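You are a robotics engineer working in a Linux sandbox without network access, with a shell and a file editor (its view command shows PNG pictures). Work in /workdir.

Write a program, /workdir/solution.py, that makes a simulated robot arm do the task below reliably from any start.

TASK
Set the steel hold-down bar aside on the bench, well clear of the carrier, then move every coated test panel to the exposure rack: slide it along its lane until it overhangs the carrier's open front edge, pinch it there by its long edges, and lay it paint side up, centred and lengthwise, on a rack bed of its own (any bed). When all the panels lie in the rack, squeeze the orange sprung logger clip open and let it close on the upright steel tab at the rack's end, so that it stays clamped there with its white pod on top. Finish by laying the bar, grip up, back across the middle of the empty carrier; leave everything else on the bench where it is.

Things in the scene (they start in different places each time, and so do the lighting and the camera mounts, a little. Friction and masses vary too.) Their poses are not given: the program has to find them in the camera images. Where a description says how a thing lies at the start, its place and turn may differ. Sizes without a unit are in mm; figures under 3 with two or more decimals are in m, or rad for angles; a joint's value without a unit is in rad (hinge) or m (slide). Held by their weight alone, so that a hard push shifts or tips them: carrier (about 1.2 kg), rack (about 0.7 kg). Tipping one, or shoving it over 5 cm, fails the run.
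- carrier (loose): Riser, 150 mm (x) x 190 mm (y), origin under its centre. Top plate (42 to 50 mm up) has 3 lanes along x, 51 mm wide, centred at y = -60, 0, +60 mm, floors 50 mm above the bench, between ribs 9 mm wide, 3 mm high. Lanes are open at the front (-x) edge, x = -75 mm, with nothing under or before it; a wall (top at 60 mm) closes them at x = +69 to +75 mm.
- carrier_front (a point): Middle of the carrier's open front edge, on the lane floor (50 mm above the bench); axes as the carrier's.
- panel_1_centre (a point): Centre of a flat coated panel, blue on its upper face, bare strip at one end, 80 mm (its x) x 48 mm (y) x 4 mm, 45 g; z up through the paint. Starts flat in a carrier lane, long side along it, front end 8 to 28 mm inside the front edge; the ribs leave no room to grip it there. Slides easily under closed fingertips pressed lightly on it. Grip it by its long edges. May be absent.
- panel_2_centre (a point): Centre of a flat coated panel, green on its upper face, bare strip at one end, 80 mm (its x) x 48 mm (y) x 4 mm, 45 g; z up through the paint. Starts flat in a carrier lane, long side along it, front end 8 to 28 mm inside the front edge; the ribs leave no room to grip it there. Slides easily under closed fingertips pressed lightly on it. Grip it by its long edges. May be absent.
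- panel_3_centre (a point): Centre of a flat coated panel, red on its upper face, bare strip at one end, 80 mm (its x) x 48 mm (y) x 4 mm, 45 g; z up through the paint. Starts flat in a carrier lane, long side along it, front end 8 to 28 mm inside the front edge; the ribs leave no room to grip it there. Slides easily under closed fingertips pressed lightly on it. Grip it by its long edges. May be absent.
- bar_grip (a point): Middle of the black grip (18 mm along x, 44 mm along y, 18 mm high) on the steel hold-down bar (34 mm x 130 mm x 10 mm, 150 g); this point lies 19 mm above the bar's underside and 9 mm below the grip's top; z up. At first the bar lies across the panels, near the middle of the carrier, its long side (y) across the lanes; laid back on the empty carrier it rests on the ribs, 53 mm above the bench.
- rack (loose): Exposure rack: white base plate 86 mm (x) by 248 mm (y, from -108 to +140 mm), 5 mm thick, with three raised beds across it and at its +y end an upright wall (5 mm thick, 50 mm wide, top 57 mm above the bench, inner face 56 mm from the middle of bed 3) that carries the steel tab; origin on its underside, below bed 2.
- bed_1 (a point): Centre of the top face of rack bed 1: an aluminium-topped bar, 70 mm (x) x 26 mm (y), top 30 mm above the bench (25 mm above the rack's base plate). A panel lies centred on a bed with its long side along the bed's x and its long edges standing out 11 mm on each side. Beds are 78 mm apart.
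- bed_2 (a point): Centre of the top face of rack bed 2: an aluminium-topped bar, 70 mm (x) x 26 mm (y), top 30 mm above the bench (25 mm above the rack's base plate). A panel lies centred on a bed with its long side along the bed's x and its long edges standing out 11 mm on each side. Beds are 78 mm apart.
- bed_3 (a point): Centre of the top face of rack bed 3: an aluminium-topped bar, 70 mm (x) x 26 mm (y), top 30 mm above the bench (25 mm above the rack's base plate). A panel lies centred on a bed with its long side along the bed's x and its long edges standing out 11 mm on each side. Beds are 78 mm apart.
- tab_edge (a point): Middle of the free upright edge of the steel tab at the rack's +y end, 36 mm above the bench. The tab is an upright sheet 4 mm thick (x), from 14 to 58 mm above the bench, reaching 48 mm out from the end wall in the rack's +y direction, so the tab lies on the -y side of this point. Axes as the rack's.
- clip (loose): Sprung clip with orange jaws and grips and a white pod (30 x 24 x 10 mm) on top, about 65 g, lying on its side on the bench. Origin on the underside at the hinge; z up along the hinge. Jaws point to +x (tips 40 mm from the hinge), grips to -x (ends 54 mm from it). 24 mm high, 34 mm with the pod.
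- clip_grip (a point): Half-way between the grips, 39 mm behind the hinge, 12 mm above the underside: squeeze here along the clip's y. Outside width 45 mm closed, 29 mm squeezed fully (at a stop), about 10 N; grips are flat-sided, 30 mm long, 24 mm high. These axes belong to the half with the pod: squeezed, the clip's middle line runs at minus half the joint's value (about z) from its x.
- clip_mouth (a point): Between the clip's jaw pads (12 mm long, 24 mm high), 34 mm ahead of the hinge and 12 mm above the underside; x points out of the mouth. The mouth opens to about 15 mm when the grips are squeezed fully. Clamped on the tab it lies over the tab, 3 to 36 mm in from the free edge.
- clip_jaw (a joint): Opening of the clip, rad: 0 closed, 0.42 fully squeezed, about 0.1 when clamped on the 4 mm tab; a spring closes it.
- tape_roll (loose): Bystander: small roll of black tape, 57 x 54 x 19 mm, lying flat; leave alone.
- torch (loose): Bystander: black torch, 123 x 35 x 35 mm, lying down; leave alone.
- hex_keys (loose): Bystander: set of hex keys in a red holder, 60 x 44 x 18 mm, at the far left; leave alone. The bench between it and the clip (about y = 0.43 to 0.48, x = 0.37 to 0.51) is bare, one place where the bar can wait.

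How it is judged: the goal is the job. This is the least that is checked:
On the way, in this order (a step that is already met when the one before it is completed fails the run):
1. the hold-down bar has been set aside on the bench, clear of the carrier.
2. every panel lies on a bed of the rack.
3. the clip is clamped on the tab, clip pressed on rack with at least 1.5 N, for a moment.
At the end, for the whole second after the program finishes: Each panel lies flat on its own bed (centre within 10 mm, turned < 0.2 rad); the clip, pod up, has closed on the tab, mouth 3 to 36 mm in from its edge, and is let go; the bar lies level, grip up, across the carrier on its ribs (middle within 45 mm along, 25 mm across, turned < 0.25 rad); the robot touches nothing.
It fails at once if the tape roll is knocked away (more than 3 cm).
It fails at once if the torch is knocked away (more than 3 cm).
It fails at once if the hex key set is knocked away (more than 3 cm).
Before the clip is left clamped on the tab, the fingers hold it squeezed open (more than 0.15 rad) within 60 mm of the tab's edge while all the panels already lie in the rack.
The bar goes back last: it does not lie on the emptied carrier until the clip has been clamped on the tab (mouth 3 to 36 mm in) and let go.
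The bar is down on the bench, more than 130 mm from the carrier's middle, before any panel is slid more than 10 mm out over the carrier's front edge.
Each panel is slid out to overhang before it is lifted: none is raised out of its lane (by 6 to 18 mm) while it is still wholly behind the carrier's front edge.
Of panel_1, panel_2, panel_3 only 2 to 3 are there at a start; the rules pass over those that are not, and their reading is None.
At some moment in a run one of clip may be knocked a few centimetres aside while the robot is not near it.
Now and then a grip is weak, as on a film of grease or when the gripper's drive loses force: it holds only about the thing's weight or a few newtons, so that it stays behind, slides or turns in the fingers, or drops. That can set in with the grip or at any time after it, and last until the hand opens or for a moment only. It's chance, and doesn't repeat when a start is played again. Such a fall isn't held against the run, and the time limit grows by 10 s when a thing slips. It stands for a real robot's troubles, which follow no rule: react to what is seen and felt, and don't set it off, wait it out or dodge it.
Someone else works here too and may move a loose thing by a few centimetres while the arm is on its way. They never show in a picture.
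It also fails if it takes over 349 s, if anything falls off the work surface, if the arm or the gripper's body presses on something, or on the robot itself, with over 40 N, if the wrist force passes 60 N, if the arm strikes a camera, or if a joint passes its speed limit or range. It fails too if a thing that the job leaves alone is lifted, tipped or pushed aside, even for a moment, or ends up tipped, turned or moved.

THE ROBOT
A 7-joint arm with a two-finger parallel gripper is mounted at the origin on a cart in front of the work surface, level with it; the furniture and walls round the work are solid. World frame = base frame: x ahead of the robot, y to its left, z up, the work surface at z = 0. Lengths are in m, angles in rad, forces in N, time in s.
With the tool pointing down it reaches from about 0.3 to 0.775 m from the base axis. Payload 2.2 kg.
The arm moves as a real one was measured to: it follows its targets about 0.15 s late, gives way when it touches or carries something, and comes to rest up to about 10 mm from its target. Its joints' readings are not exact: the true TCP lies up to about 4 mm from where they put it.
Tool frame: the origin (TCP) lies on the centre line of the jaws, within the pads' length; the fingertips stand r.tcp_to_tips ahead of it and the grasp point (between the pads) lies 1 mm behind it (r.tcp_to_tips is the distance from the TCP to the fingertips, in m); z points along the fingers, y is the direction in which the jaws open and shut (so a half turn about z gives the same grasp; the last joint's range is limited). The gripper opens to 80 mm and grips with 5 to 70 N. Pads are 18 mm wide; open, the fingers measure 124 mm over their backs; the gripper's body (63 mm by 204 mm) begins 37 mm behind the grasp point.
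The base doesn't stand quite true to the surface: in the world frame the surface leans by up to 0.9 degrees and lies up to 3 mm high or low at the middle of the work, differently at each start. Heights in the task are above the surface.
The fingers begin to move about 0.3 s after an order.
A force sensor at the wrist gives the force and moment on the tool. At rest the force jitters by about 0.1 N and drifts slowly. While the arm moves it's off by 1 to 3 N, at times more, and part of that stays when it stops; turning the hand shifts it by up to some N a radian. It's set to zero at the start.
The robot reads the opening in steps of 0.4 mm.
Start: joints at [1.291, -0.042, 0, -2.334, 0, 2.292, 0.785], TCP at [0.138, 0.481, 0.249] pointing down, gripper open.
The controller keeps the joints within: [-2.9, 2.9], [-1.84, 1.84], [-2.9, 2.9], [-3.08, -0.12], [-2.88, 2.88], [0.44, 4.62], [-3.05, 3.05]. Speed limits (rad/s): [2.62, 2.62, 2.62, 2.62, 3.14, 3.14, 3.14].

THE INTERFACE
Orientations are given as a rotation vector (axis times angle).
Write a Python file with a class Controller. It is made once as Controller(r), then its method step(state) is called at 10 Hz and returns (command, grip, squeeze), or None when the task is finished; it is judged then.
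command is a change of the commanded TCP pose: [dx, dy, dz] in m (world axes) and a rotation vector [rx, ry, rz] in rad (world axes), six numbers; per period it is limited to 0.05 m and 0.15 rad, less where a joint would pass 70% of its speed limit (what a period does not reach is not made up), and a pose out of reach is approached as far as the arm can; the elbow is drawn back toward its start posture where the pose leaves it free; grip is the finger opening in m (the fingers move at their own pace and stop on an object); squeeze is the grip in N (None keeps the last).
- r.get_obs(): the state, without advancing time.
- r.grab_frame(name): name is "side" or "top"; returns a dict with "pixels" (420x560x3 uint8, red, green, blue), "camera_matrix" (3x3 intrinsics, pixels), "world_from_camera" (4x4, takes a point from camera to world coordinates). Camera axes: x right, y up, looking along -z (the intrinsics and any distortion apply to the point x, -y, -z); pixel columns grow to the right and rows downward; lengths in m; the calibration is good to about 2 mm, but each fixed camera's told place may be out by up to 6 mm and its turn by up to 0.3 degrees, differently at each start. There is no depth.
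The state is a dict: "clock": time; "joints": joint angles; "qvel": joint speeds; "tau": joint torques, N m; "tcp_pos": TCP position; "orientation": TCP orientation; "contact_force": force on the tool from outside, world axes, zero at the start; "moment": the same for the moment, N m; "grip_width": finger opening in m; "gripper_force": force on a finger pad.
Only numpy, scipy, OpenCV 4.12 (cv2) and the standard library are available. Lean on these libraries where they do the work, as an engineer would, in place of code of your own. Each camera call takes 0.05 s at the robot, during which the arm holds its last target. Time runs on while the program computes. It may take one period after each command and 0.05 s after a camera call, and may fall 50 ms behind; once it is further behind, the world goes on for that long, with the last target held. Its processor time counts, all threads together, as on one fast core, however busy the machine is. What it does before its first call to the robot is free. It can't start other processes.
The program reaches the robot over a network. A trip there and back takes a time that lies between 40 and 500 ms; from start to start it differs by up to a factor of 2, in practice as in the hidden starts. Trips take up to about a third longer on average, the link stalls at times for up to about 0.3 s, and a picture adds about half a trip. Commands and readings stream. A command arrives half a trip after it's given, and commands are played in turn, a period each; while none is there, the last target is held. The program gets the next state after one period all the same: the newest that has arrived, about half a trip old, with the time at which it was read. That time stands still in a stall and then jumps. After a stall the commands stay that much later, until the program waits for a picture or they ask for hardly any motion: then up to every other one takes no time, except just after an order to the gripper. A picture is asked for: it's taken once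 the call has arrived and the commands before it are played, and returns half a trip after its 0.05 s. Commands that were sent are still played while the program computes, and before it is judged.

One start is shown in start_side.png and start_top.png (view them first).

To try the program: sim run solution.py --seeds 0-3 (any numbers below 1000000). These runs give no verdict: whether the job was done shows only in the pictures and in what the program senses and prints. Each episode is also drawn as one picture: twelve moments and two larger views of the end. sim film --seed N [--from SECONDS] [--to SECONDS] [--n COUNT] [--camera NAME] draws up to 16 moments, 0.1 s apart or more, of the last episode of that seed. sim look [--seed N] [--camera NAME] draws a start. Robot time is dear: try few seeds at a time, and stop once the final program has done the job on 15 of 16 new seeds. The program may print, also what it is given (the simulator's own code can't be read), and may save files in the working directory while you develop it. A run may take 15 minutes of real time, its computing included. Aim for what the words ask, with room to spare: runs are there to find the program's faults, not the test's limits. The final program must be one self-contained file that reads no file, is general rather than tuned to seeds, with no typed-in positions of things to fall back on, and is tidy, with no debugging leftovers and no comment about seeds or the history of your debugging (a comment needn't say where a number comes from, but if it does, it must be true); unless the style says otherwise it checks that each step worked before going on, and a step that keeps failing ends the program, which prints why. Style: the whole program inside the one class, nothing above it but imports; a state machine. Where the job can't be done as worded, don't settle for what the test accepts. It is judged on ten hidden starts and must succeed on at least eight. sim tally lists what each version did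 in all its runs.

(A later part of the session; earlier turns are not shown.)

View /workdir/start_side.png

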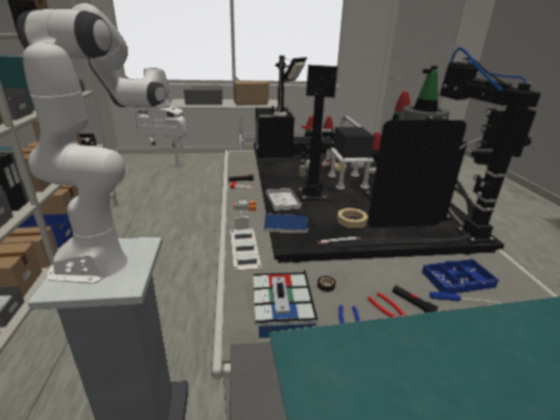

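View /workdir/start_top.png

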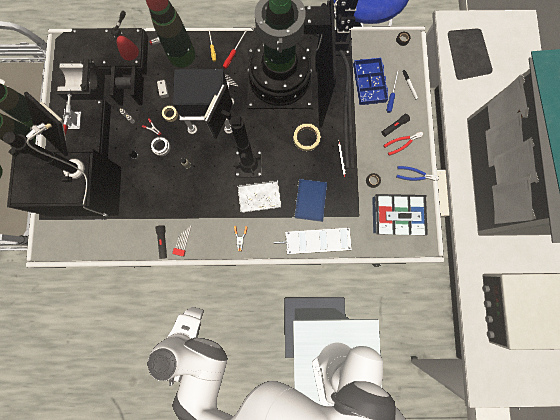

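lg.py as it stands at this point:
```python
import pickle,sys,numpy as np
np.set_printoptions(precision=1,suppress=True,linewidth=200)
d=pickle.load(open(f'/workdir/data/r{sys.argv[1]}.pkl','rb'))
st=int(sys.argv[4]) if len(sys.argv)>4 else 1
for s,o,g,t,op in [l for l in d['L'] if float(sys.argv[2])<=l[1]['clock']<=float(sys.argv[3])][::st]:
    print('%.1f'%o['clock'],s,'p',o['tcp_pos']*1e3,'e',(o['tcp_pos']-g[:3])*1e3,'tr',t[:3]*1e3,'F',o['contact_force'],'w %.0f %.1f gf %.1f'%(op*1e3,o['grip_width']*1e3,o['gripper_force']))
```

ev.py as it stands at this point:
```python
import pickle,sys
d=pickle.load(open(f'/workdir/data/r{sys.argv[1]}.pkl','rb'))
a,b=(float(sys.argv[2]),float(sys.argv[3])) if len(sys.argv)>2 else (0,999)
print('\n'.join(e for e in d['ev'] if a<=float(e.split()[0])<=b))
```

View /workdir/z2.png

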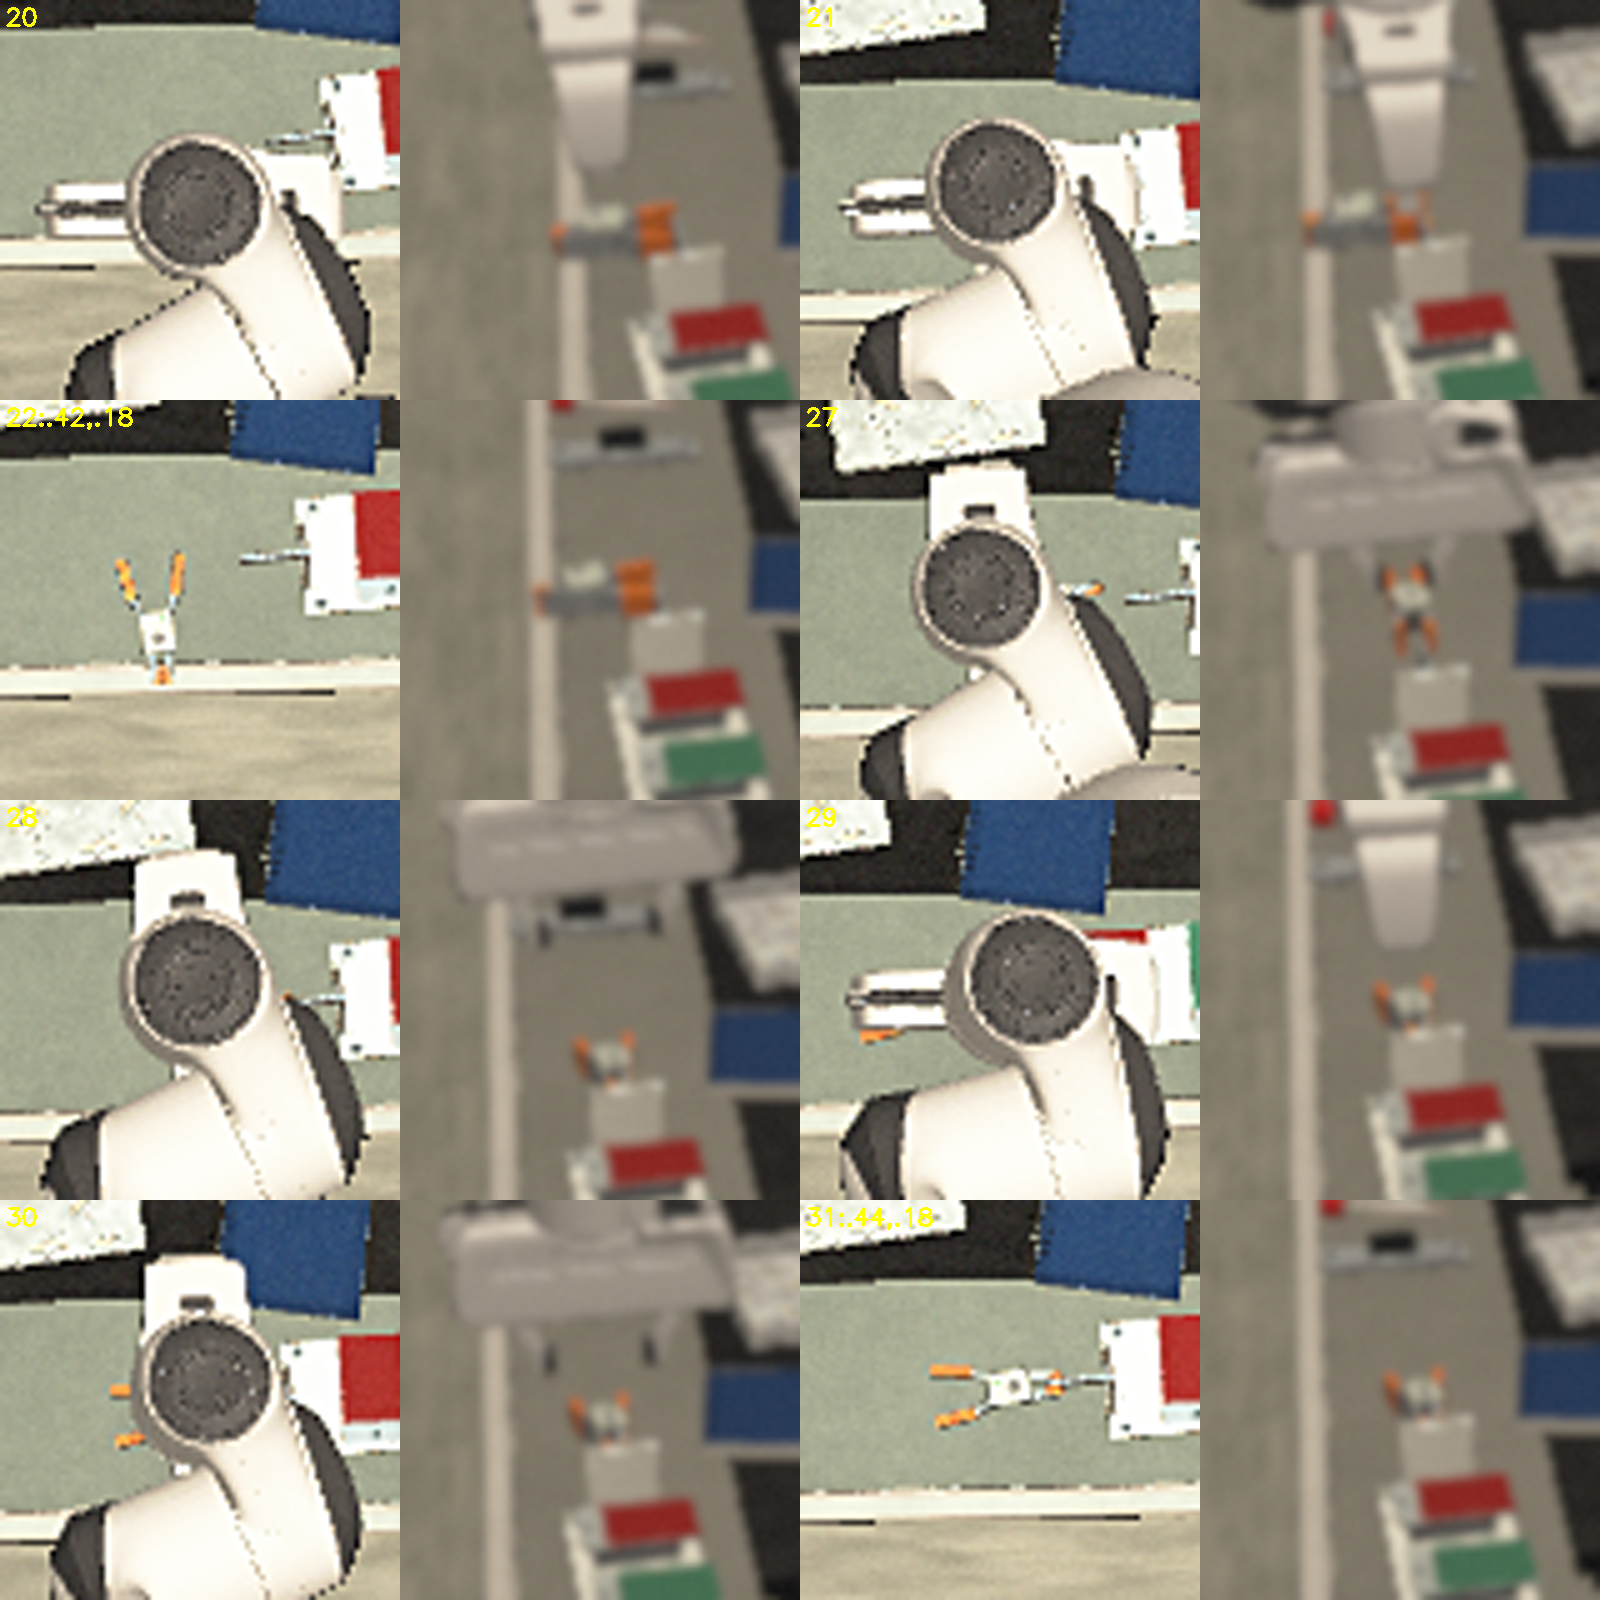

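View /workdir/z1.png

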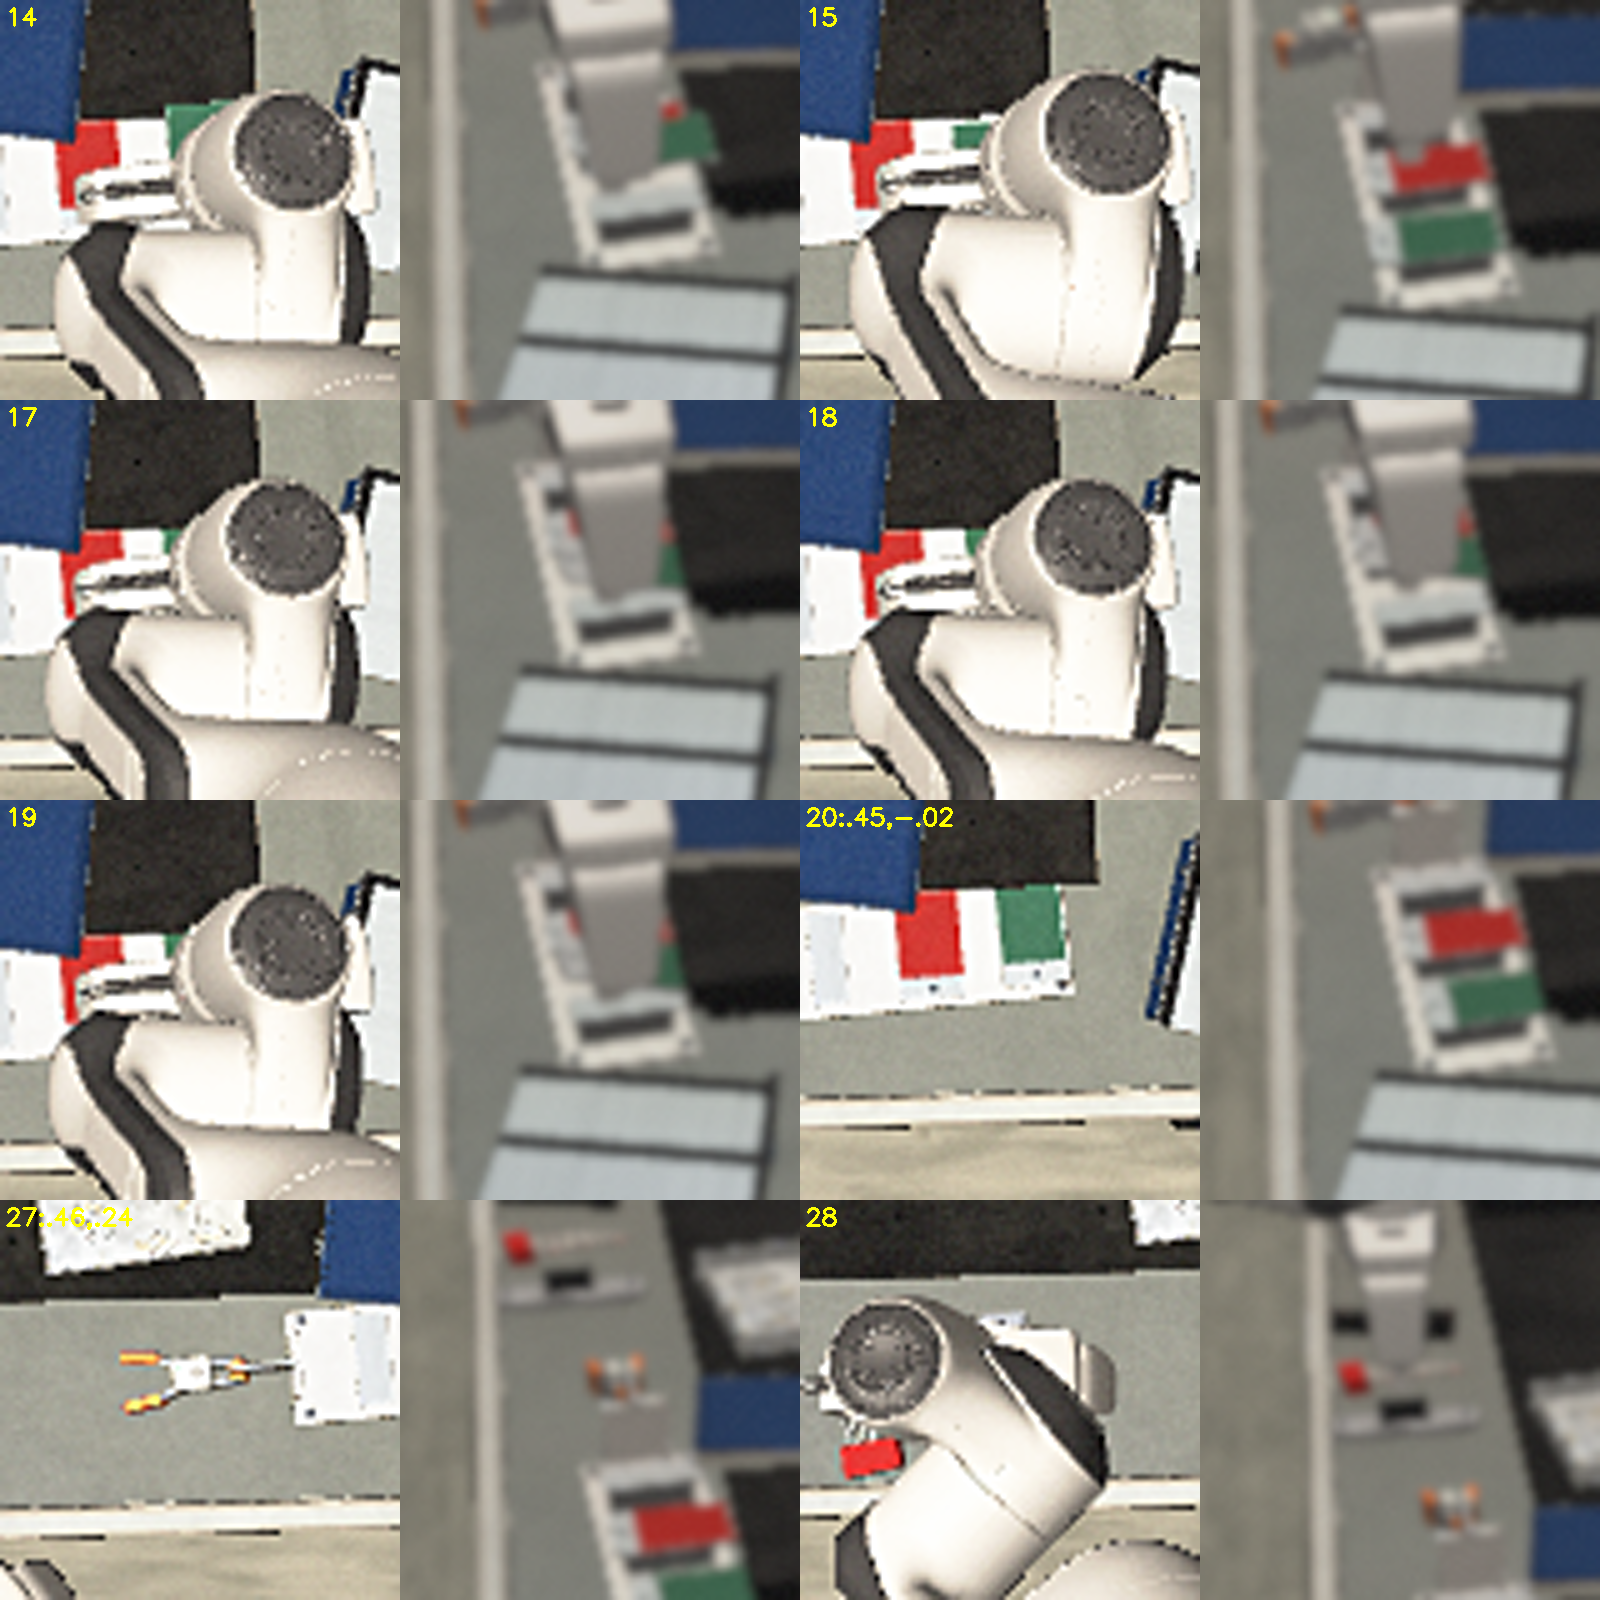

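```bash
cd /workdir; python3 lg.py 1 166.5 169.5 2;  python3 lg.py 1 179 184 2; python3 lg.py 2 153 157 2; cat > rp.py <<'E'
import pickle,numpy as np,cv2
np.set_printoptions(precision=4,suppress=True,linewidth=200)
exec(open('/workdir/solution.py').read())
def load(seed): 
    d=pickle.load(open(f'/workdir/data/r{seed}.pkl','rb'))
    for p in d['P']:
        for f in p['fr']:
            if f['pixels'].ndim<3: f['pixels']=cv2.imdecode(f['pixels'],1)
    return d
def at(d,i):
    p=d['P'][i]
    class R:
        tcp_to_tips=.008
        def get_obs(s): return p['obs']
        def grab_frame(s,n): return p['fr'][n=='side']
    c=Controller(R()); c.calibration=p['cal'].copy(); c.brightness=dict(p['br']); c.ties=dict(p['ties']); c.cap_sightings=dict(p['caps']); c.touches=list(p['touches'])
    c.take_pictures(); c.poses={k:v.copy() for k,v in p['poses'].items()}; c.held=p['held']; c.boxes=dict(p['boxes'])
    if c.held: c.poses[c.held[0]]=c.held_pose()
    return c
E
python3 - <<'E'
from rp import *
for s,ii in ((0,(20,21)),(1,(26,27)),(2,(24,25)),(4,(21,22))):
    d=load(s)
    for i in ii:
        c=at(d,i); e=c.held_pose()
        print(s,i,c.held[1],*[c.local(e,q).round(4).tolist()+[(q-e)[3:].round(2)] for q in (c.refine('clip',e,(0,1),('side',)),c.refine('clip',e,(0,1,5)),c.refine('clip',e,(0,1,2,4,5)))],sep='\n    ')
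d=load(1); c=at(d,31); q=c.poses['clip']; q[:3]=[.455,.17,.01];q=c.refine('clip',c.refine('clip',q,range(6)),range(6)); print(q,c.mouth_on_tab(q))
E
sim film --seed 1 --from 179 --to 185 --n 8
```

```text
166.5 pick_clip p [443.3 206.4  25.1] e [-2.2 -0.9 -0.7] tr [ 4.5  3.2 -4.4] F [-1.9 -0.2  0.1] w 64 63.9 gf 0.0
166.7 pick_clip p [444.  206.8  25.1] e [-1.4 -0.5 -0.8] tr [ 4.8  3.3 -3.9] F [-1.7  0.   0.3] w 64 63.9 gf 0.0
166.9 pick_clip p [444.8 207.2  25.4] e [-0.7 -0.1 -0.5] tr [ 4.8  3.2 -4. ] F [-1.7 -0.1  0.4] w 0 63.9 gf 0.0
167.1 pick_clip p [445.6 207.6  25.8] e [ 0.1  0.3 -0. ] tr [ 4.8  3.2 -4. ] F [-1.4  0.4  0.4] w 0 63.9 gf 0.0
167.3 pick_clip p [445.7 207.6  25.8] e [ 0.2  0.3 -0. ] tr [ 4.8  3.2 -4. ] F [-1.5  0.1  0.3] w 0 63.9 gf 0.0
167.5 pick_clip p [445.8 207.7  25.8] e [ 0.3  0.4 -0.1] tr [ 4.8  3.2 -4. ] F [-1.2  0.1  0.1] w 0 60.1 gf 0.0
167.7 pick_clip p [446.  207.8  25.8] e [ 0.6  0.5 -0.1] tr [ 4.8  3.2 -4. ] F [-1.4  0.  -0. ] w 0 40.1 gf 4.9
167.9 pick_clip p [446.3 207.9  25.8] e [ 0.9  0.6 -0.1] tr [ 4.8  3.2 -4. ] F [-1.7  0.2  0.5] w 0 27.2 gf 27.9
168.1 pick_clip p [446.3 207.9  25.8] e [ 0.9  0.6 -0.1] tr [ 4.8  3.2 -4. ] F [-1.6  0.2  0.4] w 0 27.2 gf 27.9
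168.3 pick_clip p [446.4 208.   25.8] e [ 0.9  0.7 -7.1] tr [ 4.3  2.8 -3.9] F [-1.6 -0.1  0.8] w 0 27.2 gf 27.9
168.5 pick_clip p [446.6 208.1  25.8] e [  1.1   0.8 -17.9] tr [ 3.9  2.6 -3.9] F [-1.8  0.3  0.7] w 0 27.2 gf 27.9
168.7 clamp_clip p [447.6 208.5  26.3] e [  2.2   1.2 -22.9] tr [ 3.2  2.2 -3.3] F [-2.1 -0.1 -0.9] w 0 27.2 gf 27.9
168.9 clamp_clip p [451. 210.  30.] e [  5.6   2.7 -39.3] tr [ 2.1  1.7 -1.7] F [-1.8 -0.2  0. ] w 0 27.2 gf 27.9
169.1 clamp_clip p [452.3 210.6  37.7] e [  6.8   3.3 -51.6] tr [ 2.1  1.7 -1.7] F [-1.9 -0.8  0.2] w 0 27.2 gf 27.9
169.3 clamp_clip p [454.  211.5  51.7] e [  8.5   4.2 -41.2] tr [ 2.1  1.7 -1.7] F [-1.   0.2 -1.5] w 0 27.2 gf 27.9
179.0 clamp_clip p [452.6 229.2  54.3] e [ 0.9  1.6 -2.5] tr [ 0.8 -0.3  1.5] F [ 0.8  0.6 -0.5] w 0 27.2 gf 27.9
179.2 clamp_clip p [452.8 228.9  54.2] e [ 1.1  1.4 -2.6] tr [ 0.4 -0.7  2.3] F [ 0.5  0.3 -0.4] w 0 27.2 gf 27.9
179.4 clamp_clip p [452.9 228.6  54.1] e [ 1.2  1.  -2.6] tr [ 0.  -0.9  3.1] F [ 0.4  0.6 -0.3] w 0 27.2 gf 27.9
179.6 clamp_clip p [453.  228.2  54.1] e [ 1.3  0.7 -2.7] tr [-0.4 -1.1  3.9] F [ 0.5  0.6 -0.5] w 0 27.2 gf 27.9
179.8 clamp_clip p [452.9 228.   54.6] e [ 1.2  0.5 -2.1] tr [-0.7 -1.2  4.5] F [ 0.4  0.7 -0.4] w 0 27.2 gf 27.9
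180.0 clamp_clip p [452.6 227.8  55.6] e [ 0.9  0.2 -1.2] tr [-0.9 -1.2  4.6] F [ 0.3  0.8 -0.6] w 0 27.2 gf 27.9
180.2 clamp_clip p [452.3 227.5  56.3] e [ 0.3  2.8 -0.5] tr [-1.  -1.1  4.7] F [ 0.7  0.5 -0.1] w 0 27.2 gf 27.9
180.4 clamp_clip p [452.  227.3  56.6] e [-0.1  5.4 -0.2] tr [-1.1 -1.   4.7] F [ 0.7  0.6 -0.4] w 0 27.2 gf 27.9
180.6 clamp_clip p [452.  225.5  56.5] e [-0.3  6.4 -0.3] tr [-1.1 -1.   4.9] F [ 0.7  0.7 -0.3] w 0 27.2 gf 27.9
180.8 clamp_clip p [452.1 222.7  56.5] e [-0.4  6.4 -0.3] tr [-1.1 -1.   5. ] F [ 0.3  0.6 -0. ] w 0 27.2 gf 27.9
181.0 clamp_clip p [452.1 220.   56.7] e [-0.6  6.5 -0.1] tr [-1.  -0.8  4.9] F [ 0.4  0.7 -0.2] w 0 27.2 gf 27.9
181.2 clamp_clip p [452.1 217.6  56.8] e [-0.8  6.9  0. ] tr [-0.9 -0.9  4.9] F [ 0.7  0.5 -0.5] w 0 27.2 gf 27.9
181.4 clamp_clip p [452.1 215.4  56.8] e [-1.   7.5  0.1] tr [-0.7 -1.1  4.9] F [ 0.9  1.  -0.5] w 0 27.2 gf 27.9
181.6 clamp_clip p [452.4 212.8  56.8] e [-0.9  7.8 -0. ] tr [-0.6 -1.3  4.9] F [ 1.   0.7 -0.6] w 0 27.2 gf 27.9
181.8 clamp_clip p [452.8 209.6  56.7] e [-0.6  5.9 -0. ] tr [-0.6 -1.3  4.9] F [ 0.   0.5 -0.7] w 0 27.2 gf 27.9
182.0 clamp_clip p [453.2 206.4  56.8] e [-0.2  2.8 -0. ] tr [-0.6 -1.3  4.9] F [ 0.8  0.4 -0.1] w 0 27.2 gf 27.9
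182.2 clamp_clip p [453.4 204.1  56.8] e [-0.   0.4  0. ] tr [-0.6 -1.3  4.9] F [ 0.6  0.7 -0.2] w 74 27.2 gf 27.9
182.4 clamp_clip p [453.4 204.   57. ] e [-0.   0.3  0.2] tr [-0.6 -1.3  4.9] F [ 0.7  0.9 -0. ] w 74 27.2 gf 27.9
182.6 clamp_clip p [453.4 204.   57. ] e [-0.   0.4  0.2] tr [-0.6 -1.3  4.9] F [ 0.4  0.6 -0.5] w 74 27.2 gf 27.9
182.8 clamp_clip p [453.4 204.   57. ] e [-0.   0.4  0.2] tr [-0.6 -1.3  4.9] F [ 0.4  0.5 -0.1] w 74 32.9 gf 5.8
183.0 clamp_clip p [453.5 204.   57.2] e [0.1 0.4 0.4] tr [-0.6 -1.3  4.9] F [0.3 0.3 0.4] w 74 52.2 gf 0.0
183.2 clamp_clip p [453.7 204.1  57.7] e [0.3 0.5 0.9] tr [-0.6 -1.3  4.9] F [0.4 0.7 0.2] w 74 71.1 gf 0.0
183.4 clamp_clip p [453.6 204.1  57.7] e [ 0.2  0.5 -5.3] tr [-0.8 -1.6  5.4] F [0.4 0.6 0.1] w 74 74.1 gf 0.0
183.6 clamp_clip p [453.6 204.1  57.7] e [  0.2   0.4 -20.4] tr [-0.8 -1.7  5.6] F [0.6 0.6 0.2] w 74 74.1 gf 0.0
183.8 clamp_clip p [454.9 204.7  60.7] e [  1.5   1.  -36.4] tr [-0.8 -1.7  5.6] F [0.3 0.3 0.5] w 74 74.1 gf 0.0
153.1 clamp_clip p [475.2 304.6  53.7] e [ 1.2  0.9 -1.9] tr [-0.9 -1.1  4.2] F [ 0.3  0.6 -0.9] w 0 27.2 gf 28.0
153.2 clamp_clip p [474.8 304.2  54.6] e [ 0.8  0.5 -1. ] tr [-1.  -1.3  4.3] F [ 0.4  0.  -0.6] w 0 27.2 gf 28.0
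153.4 clamp_clip p [474.5 303.9  55.1] e [ 0.2  3.  -0.5] tr [-1.1 -1.3  4.4] F [ 0.1  0.  -0.9] w 0 27.2 gf 28.0
153.7 clamp_clip p [474.3 303.5  55.1] e [-0.1  5.5 -0.4] tr [-1.2 -1.2  4.6] F [ 0.2  0.6 -0.7] w 0 27.2 gf 28.0
153.8 clamp_clip p [474.5 301.   55. ] e [-0.1  5.7 -0.5] tr [-1.3 -1.3  4.8] F [ 0.3  0.2 -1. ] w 0 27.2 gf 28.0
154.1 clamp_clip p [474.5 298.2  55.3] e [-0.3  5.8 -0.2] tr [-1.3 -1.3  4.8] F [-0.   0.4 -0.9] w 0 27.2 gf 28.0
154.2 clamp_clip p [474.3 295.6  55.5] e [-0.6  6.   0. ] tr [-1.1 -1.5  4.8] F [ 0.3 -0.2 -0.4] w 0 27.2 gf 28.0
154.4 clamp_clip p [474.4 292.9  55.5] e [-0.8  6.1  0.1] tr [-1.  -1.6  4.8] F [-0.3  0.6 -1.1] w 0 27.2 gf 28.0
154.7 clamp_clip p [474.7 289.9  55.4] e [-0.7  6.  -0. ] tr [-0.9 -1.7  4.9] F [ 0.3  0.5 -1. ] w 0 27.2 gf 28.0
154.8 clamp_clip p [475.1 286.8  55.4] e [-0.5  5.6 -0. ] tr [-1.  -1.6  4.9] F [-0.  -0.2 -1.2] w 0 27.2 gf 28.0
155.0 clamp_clip p [475.4 284.1  55.4] e [-0.3  4.3  0. ] tr [-1.  -1.7  4.9] F [ 0.3 -0.  -0.7] w 0 27.2 gf 28.0
155.2 clamp_clip p [475.5 281.3  55.4] e [-0.2  1.5  0. ] tr [-0.9 -1.7  4.9] F [-0.1  0.2 -1.1] w 0 27.2 gf 28.0
155.4 clamp_clip p [475.5 279.6  55.5] e [-0.2 -0.1  0.1] tr [-0.9 -1.8  4.9] F [ 0.2  0.6 -0.9] w 74 27.2 gf 28.0
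155.7 clamp_clip p [475.5 279.6  55.6] e [-0.1 -0.1  0.2] tr [-0.9 -1.8  4.9] F [-0.1  0.5 -0.7] w 74 27.2 gf 28.0
155.8 clamp_clip p [475.5 279.6  55.6] e [-0.2 -0.1  0.2] tr [-0.9 -1.8  4.9] F [-0.   0.2 -0.7] w 74 27.2 gf 28.0
156.1 clamp_clip p [475.5 279.6  55.6] e [-0.2 -0.1  0.2] tr [-0.9 -1.8  4.9] F [-0.6  0.5 -0.2] w 74 38.2 gf 4.8
156.2 clamp_clip p [475.6 279.6  56. ] e [-0.1 -0.2  0.6] tr [-0.9 -1.8  4.9] F [-0.   0.3 -0.5] w 74 57.1 gf 0.0
156.4 clamp_clip p [475.8 279.7  56.5] e [ 0.1 -0.  -0.5] tr [-0.9 -1.8  5.1] F [ 0.1  0.1 -0.2] w 74 73.0 gf 0.0
156.7 clamp_clip p [475.7 279.7  56.4] e [  0.   -0.1 -11.9] tr [-0.9 -1.8  5.3] F [ 0.   0.1 -0.1] w 74 74.1 gf 0.0
156.8 clamp_clip p [476.3 280.   57.9] e [  0.7   0.3 -28.2] tr [-0.9 -1.8  5.3] F [-0.2  0.6 -0.2] w 74 74.1 gf 0.0
0
    20
    [-0.0398  0.      0.0242]
    [0.0012, -0.0006, 0.0, array([0., 0., 0.])]
    [0.0013, -0.0005, 0.0, array([ 0.  ,  0.  , -0.01])]
    [0.0012, -0.0005, -0.0002, array([ 0.  , -0.01, -0.01])]
0
    21
    [-0.0398  0.      0.0242]
    [0.001, -0.0009, 0.0, array([0., 0., 0.])]
    [0.0011, -0.0013, 0.0, array([0.  , 0.  , 0.01])]
    [0.0072, -0.002, 0.0029, array([ 0.  , -0.01,  0.02])]
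1
    26
    [-0.0399  0.      0.0229]
    [0.0024, -0.0019, 0.0, array([0., 0., 0.])]
    [0.0027, -0.0015, 0.0, array([ 0.  ,  0.  , -0.01])]
    [-0.0032, -0.0007, -0.0032, array([ 0.  ,  0.01, -0.02])]
1
    27
    [-0.0399  0.      0.0229]
    [0.0035, -0.002, 0.0, array([0., 0., 0.])]
    [0.0036, -0.0013, 0.0, array([ 0.  ,  0.  , -0.03])]
    [-0.0034, -0.0005, -0.0047, array([ 0.  , -0.04, -0.04])]
2
    24
    [-0.0395  0.      0.023 ]
    [0.0019, -0.0024, 0.0, array([0., 0., 0.])]
    [0.002, -0.0023, 0.0, array([ 0.,  0., -0.])]
    [-0.0007, -0.0012, -0.0018, array([ 0.  , -0.01, -0.03])]
2
    25
    [-0.0395  0.      0.023 ]
    [0.0005, -0.0023, 0.0, array([0., 0., 0.])]
    [0.0005, -0.0022, 0.0, array([ 0.  ,  0.  , -0.01])]
    [0.002, -0.0021, -0.0002, array([ 0.  , -0.04, -0.02])]
4
    21
    [-0.0398  0.      0.0229]
    [0.006, -0.0011, 0.0, array([0., 0., 0.])]
    [0.0058, -0.001, 0.0, array([ 0.  ,  0.  , -0.01])]
    [0.0098, -0.0011, 0.0013, array([ 0.  , -0.05,  0.01])]
4
    22
    [-0.0398  0.      0.0229]
    [0.0037, -0.0022, 0.0, array([0., 0., 0.])]
    [0.0037, -0.0022, 0.0, array([ 0.,  0., -0.])]
    [-0.0012, -0.0025, -0.0043, array([ 0.  , -0.06,  0.  ])]
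[ 0.4532  0.1704  0.0045 -0.0563  0.0108 -1.4803] (np.float64(0.0011140645000855861), np.float64(0.005082942814563035), np.float64(0.016090265944396533))
picture: /workdir/pics/part_1_1.png
```

```bash
cd /workdir; sim film --seed 1 --from 182.3 --to 183.2 --n 9; python3 - <<'E'
import cv2,glob,os
p=max(glob.glob('/workdir/pics/part*'),key=os.path.getmtime); a=cv2.imread(p); print(p,a.shape)
H,W=a.shape[0]//3,a.shape[1]//3
t=[cv2.resize(a[i*H+int(.4*H):i*H+int(.62*H),j*W+int(.36*W):j*W+int(.54*W)],None,fx=6,fy=6,interpolation=cv2.INTER_CUBIC) for i in range(3) for j in range(3)]
cv2.imwrite('/workdir/z1.png',cv2.vconcat([cv2.hconcat(t[i:i+3]) for i in (0,3,6)]))
E
```

View /workdir/z1.png

```text
picture: /workdir/pics/part_2_1.png
/workdir/pics/part_2_1.png (900, 1200, 3)
```

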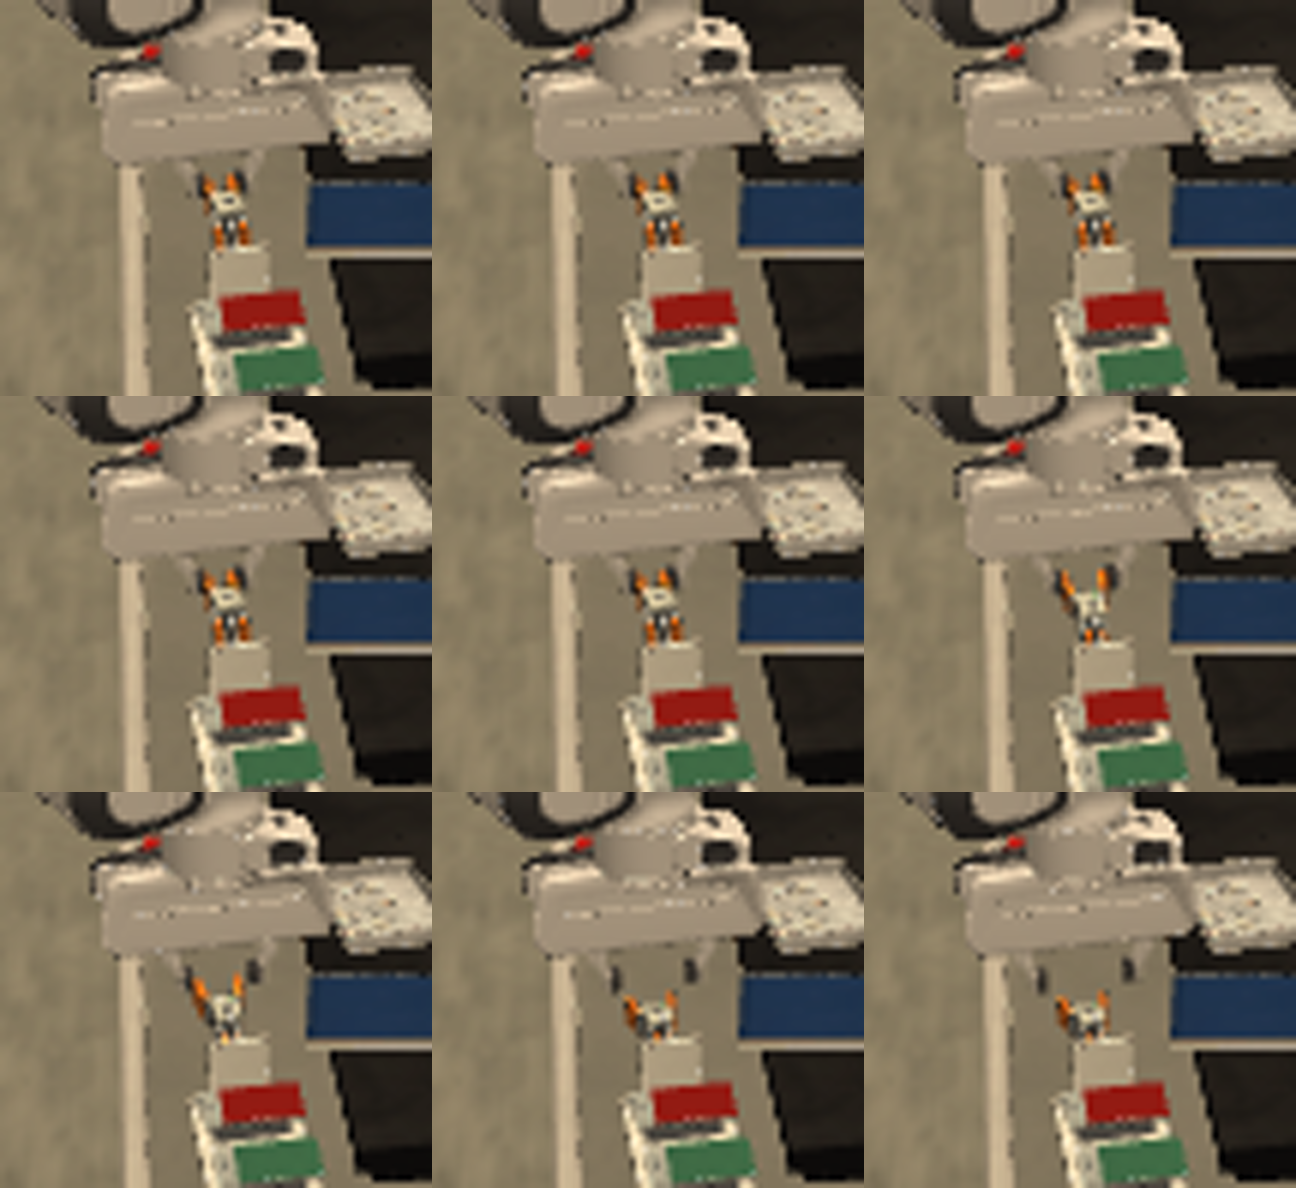

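```bash
cd /workdir; python3 - <<'E'
from rp import *
for s,i in ((0,23),(2,27),(4,24)):
    d=load(s); c=at(d,i); q=c.poses['clip']
    for _ in range(3): q=c.refine('clip',q,range(6))
    print(s,q,np.array(c.mouth_on_tab(q)))
# which half carries the pod / where does it sit when squeezed
for s,i in ((0,20),(1,26),(2,24),(4,21)):
    d=load(s); c=at(d,i); e=c.held_pose(); out=[]
    for sg in (1,0,-1):
      for dy in (0,):
        c.boxes['clip'][-1]=Rotation.from_euler('z',sg*.21).apply(c.corners(c.SHAPES['clip'][-1])/1000)
        q=c.refine('clip',e,(0,1),('side',)); draw,seen,bg,exp=c.comparison('clip',q,'side'); sh=draw(q); tg=seen-(1-sh.sum(1,keepdims=True))*bg
        col=np.linalg.solve(sh.T@sh+4*np.eye(len(exp)),sh.T@tg+4*exp); out.append((sg,c.local(e,q)[:2],np.log1p(((tg-sh@col)**2).mean(1)/.04).mean().round(3)))
    print(s,out)
# held panels
for s,ii in ((0,(9,13)),(1,(10,14,18)),(2,(10,14,17)),(4,(10,17))):
    d=load(s)
    for i in ii:
        c=at(d,i)
        if not c.held: print(s,i,'none');continue
        n=c.held[0]; e=c.held_pose(); q=c.refine(n,e,(0,2,4),('side',)); print(s,i,n,c.search(n,c.around(e,.003),e[2],[e[5]],('side',))[0],(q-e), c.refine(n,e,(0,2,4))-e)
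E
python3 ev.py 1 30 128 | grep -- '->\|overhang\|touch' | head -70
```

```text
0 [ 0.4398  0.2376  0.0112 -0.0212 -0.1694 -1.5333] [0.0004 0.0157 0.0287]
2 [ 0.4746  0.2405  0.0122 -0.0354 -0.1966 -1.5194] [-0.0016  0.0084  0.0307]
4 [ 0.451   0.2563  0.0145 -0.0534 -0.1771 -1.6563] [-0.0002  0.0147  0.0323]
0 [(1, array([ 0.0012, -0.0006]), np.float64(0.073)), (0, array([ 0.0015, -0.0007]), np.float64(0.073)), (-1, array([ 0.002 , -0.0006]), np.float64(0.071))]
1 [(1, array([ 0.0024, -0.0019]), np.float64(0.071)), (0, array([ 0.0025, -0.0018]), np.float64(0.07)), (-1, array([ 0.0024, -0.0018]), np.float64(0.069))]
2 [(1, array([ 0.0019, -0.0024]), np.float64(0.079)), (0, array([ 0.0018, -0.0024]), np.float64(0.078)), (-1, array([ 0.0019, -0.0025]), np.float64(0.075))]
4 [(1, array([ 0.006 , -0.0011]), np.float64(0.133)), (0, array([ 0.0054, -0.0012]), np.float64(0.135)), (-1, array([ 0.0053, -0.0009]), np.float64(0.13))]
0 9 red 0.44533637166023254 [-0.0019  0.     -0.0016  0.      0.3123  0.    ] [-0.0019  0.     -0.0016  0.      0.3123  0.    ]
0 13 blue 0.5639602541923523 [0. 0. 0. 0. 0. 0.] [0. 0. 0. 0. 0. 0.]
1 10 red 0.5784845948219299 [0. 0. 0. 0. 0. 0.] [0. 0. 0. 0. 0. 0.]
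1 14 green 0.5180811882019043 [0. 0. 0. 0. 0. 0.] [0. 0. 0. 0. 0. 0.]
1 18 blue 0.5174837112426758 [0. 0. 0. 0. 0. 0.] [0. 0. 0. 0. 0. 0.]
2 10 red 0.5361675024032593 [0. 0. 0. 0. 0. 0.] [0. 0. 0. 0. 0. 0.]
2 14 green 0.5195193290710449 [0. 0. 0. 0. 0. 0.] [0. 0. 0. 0. 0. 0.]
2 17 green 0.457327663898468 [0. 0. 0. 0. 0. 0.] [0. 0. 0. 0. 0. 0.]
4 10 red 0.6895614862442017 [0.0002 0.     0.0003 0.     0.0833 0.    ] [0.0002 0.     0.0003 0.     0.0833 0.    ]
4 17 green 0.5027238726615906 [0. 0. 0. 0. 0. 0.] [0. 0. 0. 0. 0. 0.]
34.2    touch err 2.1 [-2.3 -0.8  3.2]
36.5 -> survey bar
38.0    track blue True 0.98 top1.0 [ 0. -0. -1.] overhang -13.0
38.0    track green True 0.98 top1.0 [ 0.3 -0.1 -8.2] overhang -17.5
38.0    track red True 0.98 top1.0 [-0.   0.1 -0.3] overhang -13.3
41.0    track blue True 0.99 top1.0 [ 0.  -0.  -1.5] overhang -13.0
41.0    track green True 0.99 top1.0 [0.  0.  0.1] overhang -17.5
41.0    track red True 0.99 top1.0 [-0.   0.   0.3] overhang -13.3
41.0 -> slide_panel red
48.0    track red True 0.72 top0.0 [-0.2  0.3  6. ] overhang -13.1
51.5    touch err -0.1 [-2.4  0.1  4.5]
55.3 -> pick_panel red
56.9    track red True 0.78 top0.2 [ 0.2 -2.1  3.4] overhang 29.7
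62.1 -> lay_panel red
68.0    touch err -0.6 [-3.7 -0.2  7.7]
70.1 -> survey red
71.5    track blue True 0.99 top1.0 [-0.  -0.  -1.6] overhang -13.0
71.5    track green True 0.99 top1.0 [0.  0.1 0.7] overhang -17.6
71.5 -> slide_panel green
75.8    track green True 0.63 top0.0 [ -0.2  -0.4 -13.7] overhang -17.4
79.0    touch err 0.2 [-3.9  0.9  8.2]
82.8 -> pick_panel green
84.3    track green True 0.73 top0.2 [-0.5 -1.1 -3.6] overhang 30.5
89.6 -> lay_panel green
96.2    touch err -0.9 [-2.6 -0.4  4. ]
98.3 -> survey green
99.6    track blue True 0.99 top1.0 [ 0.   0.  -0.6] overhang -13.1
99.6 -> slide_panel blue
104.3    track blue True 0.59 top0.0 [-0.1 -0.4 -6.3] overhang -12.9
107.6    touch err 0.4 [-2.1  0.3  3.3]
111.3 -> pick_panel blue
112.9    track blue True 0.71 top0.1 [-0.5 -1.3  3.4] overhang 30.4
118.1 -> lay_panel blue
124.1    touch err -0.9 [-4.3  0.3  8.3]
126.2 -> survey blue
127.6 -> pick_clip clip
```

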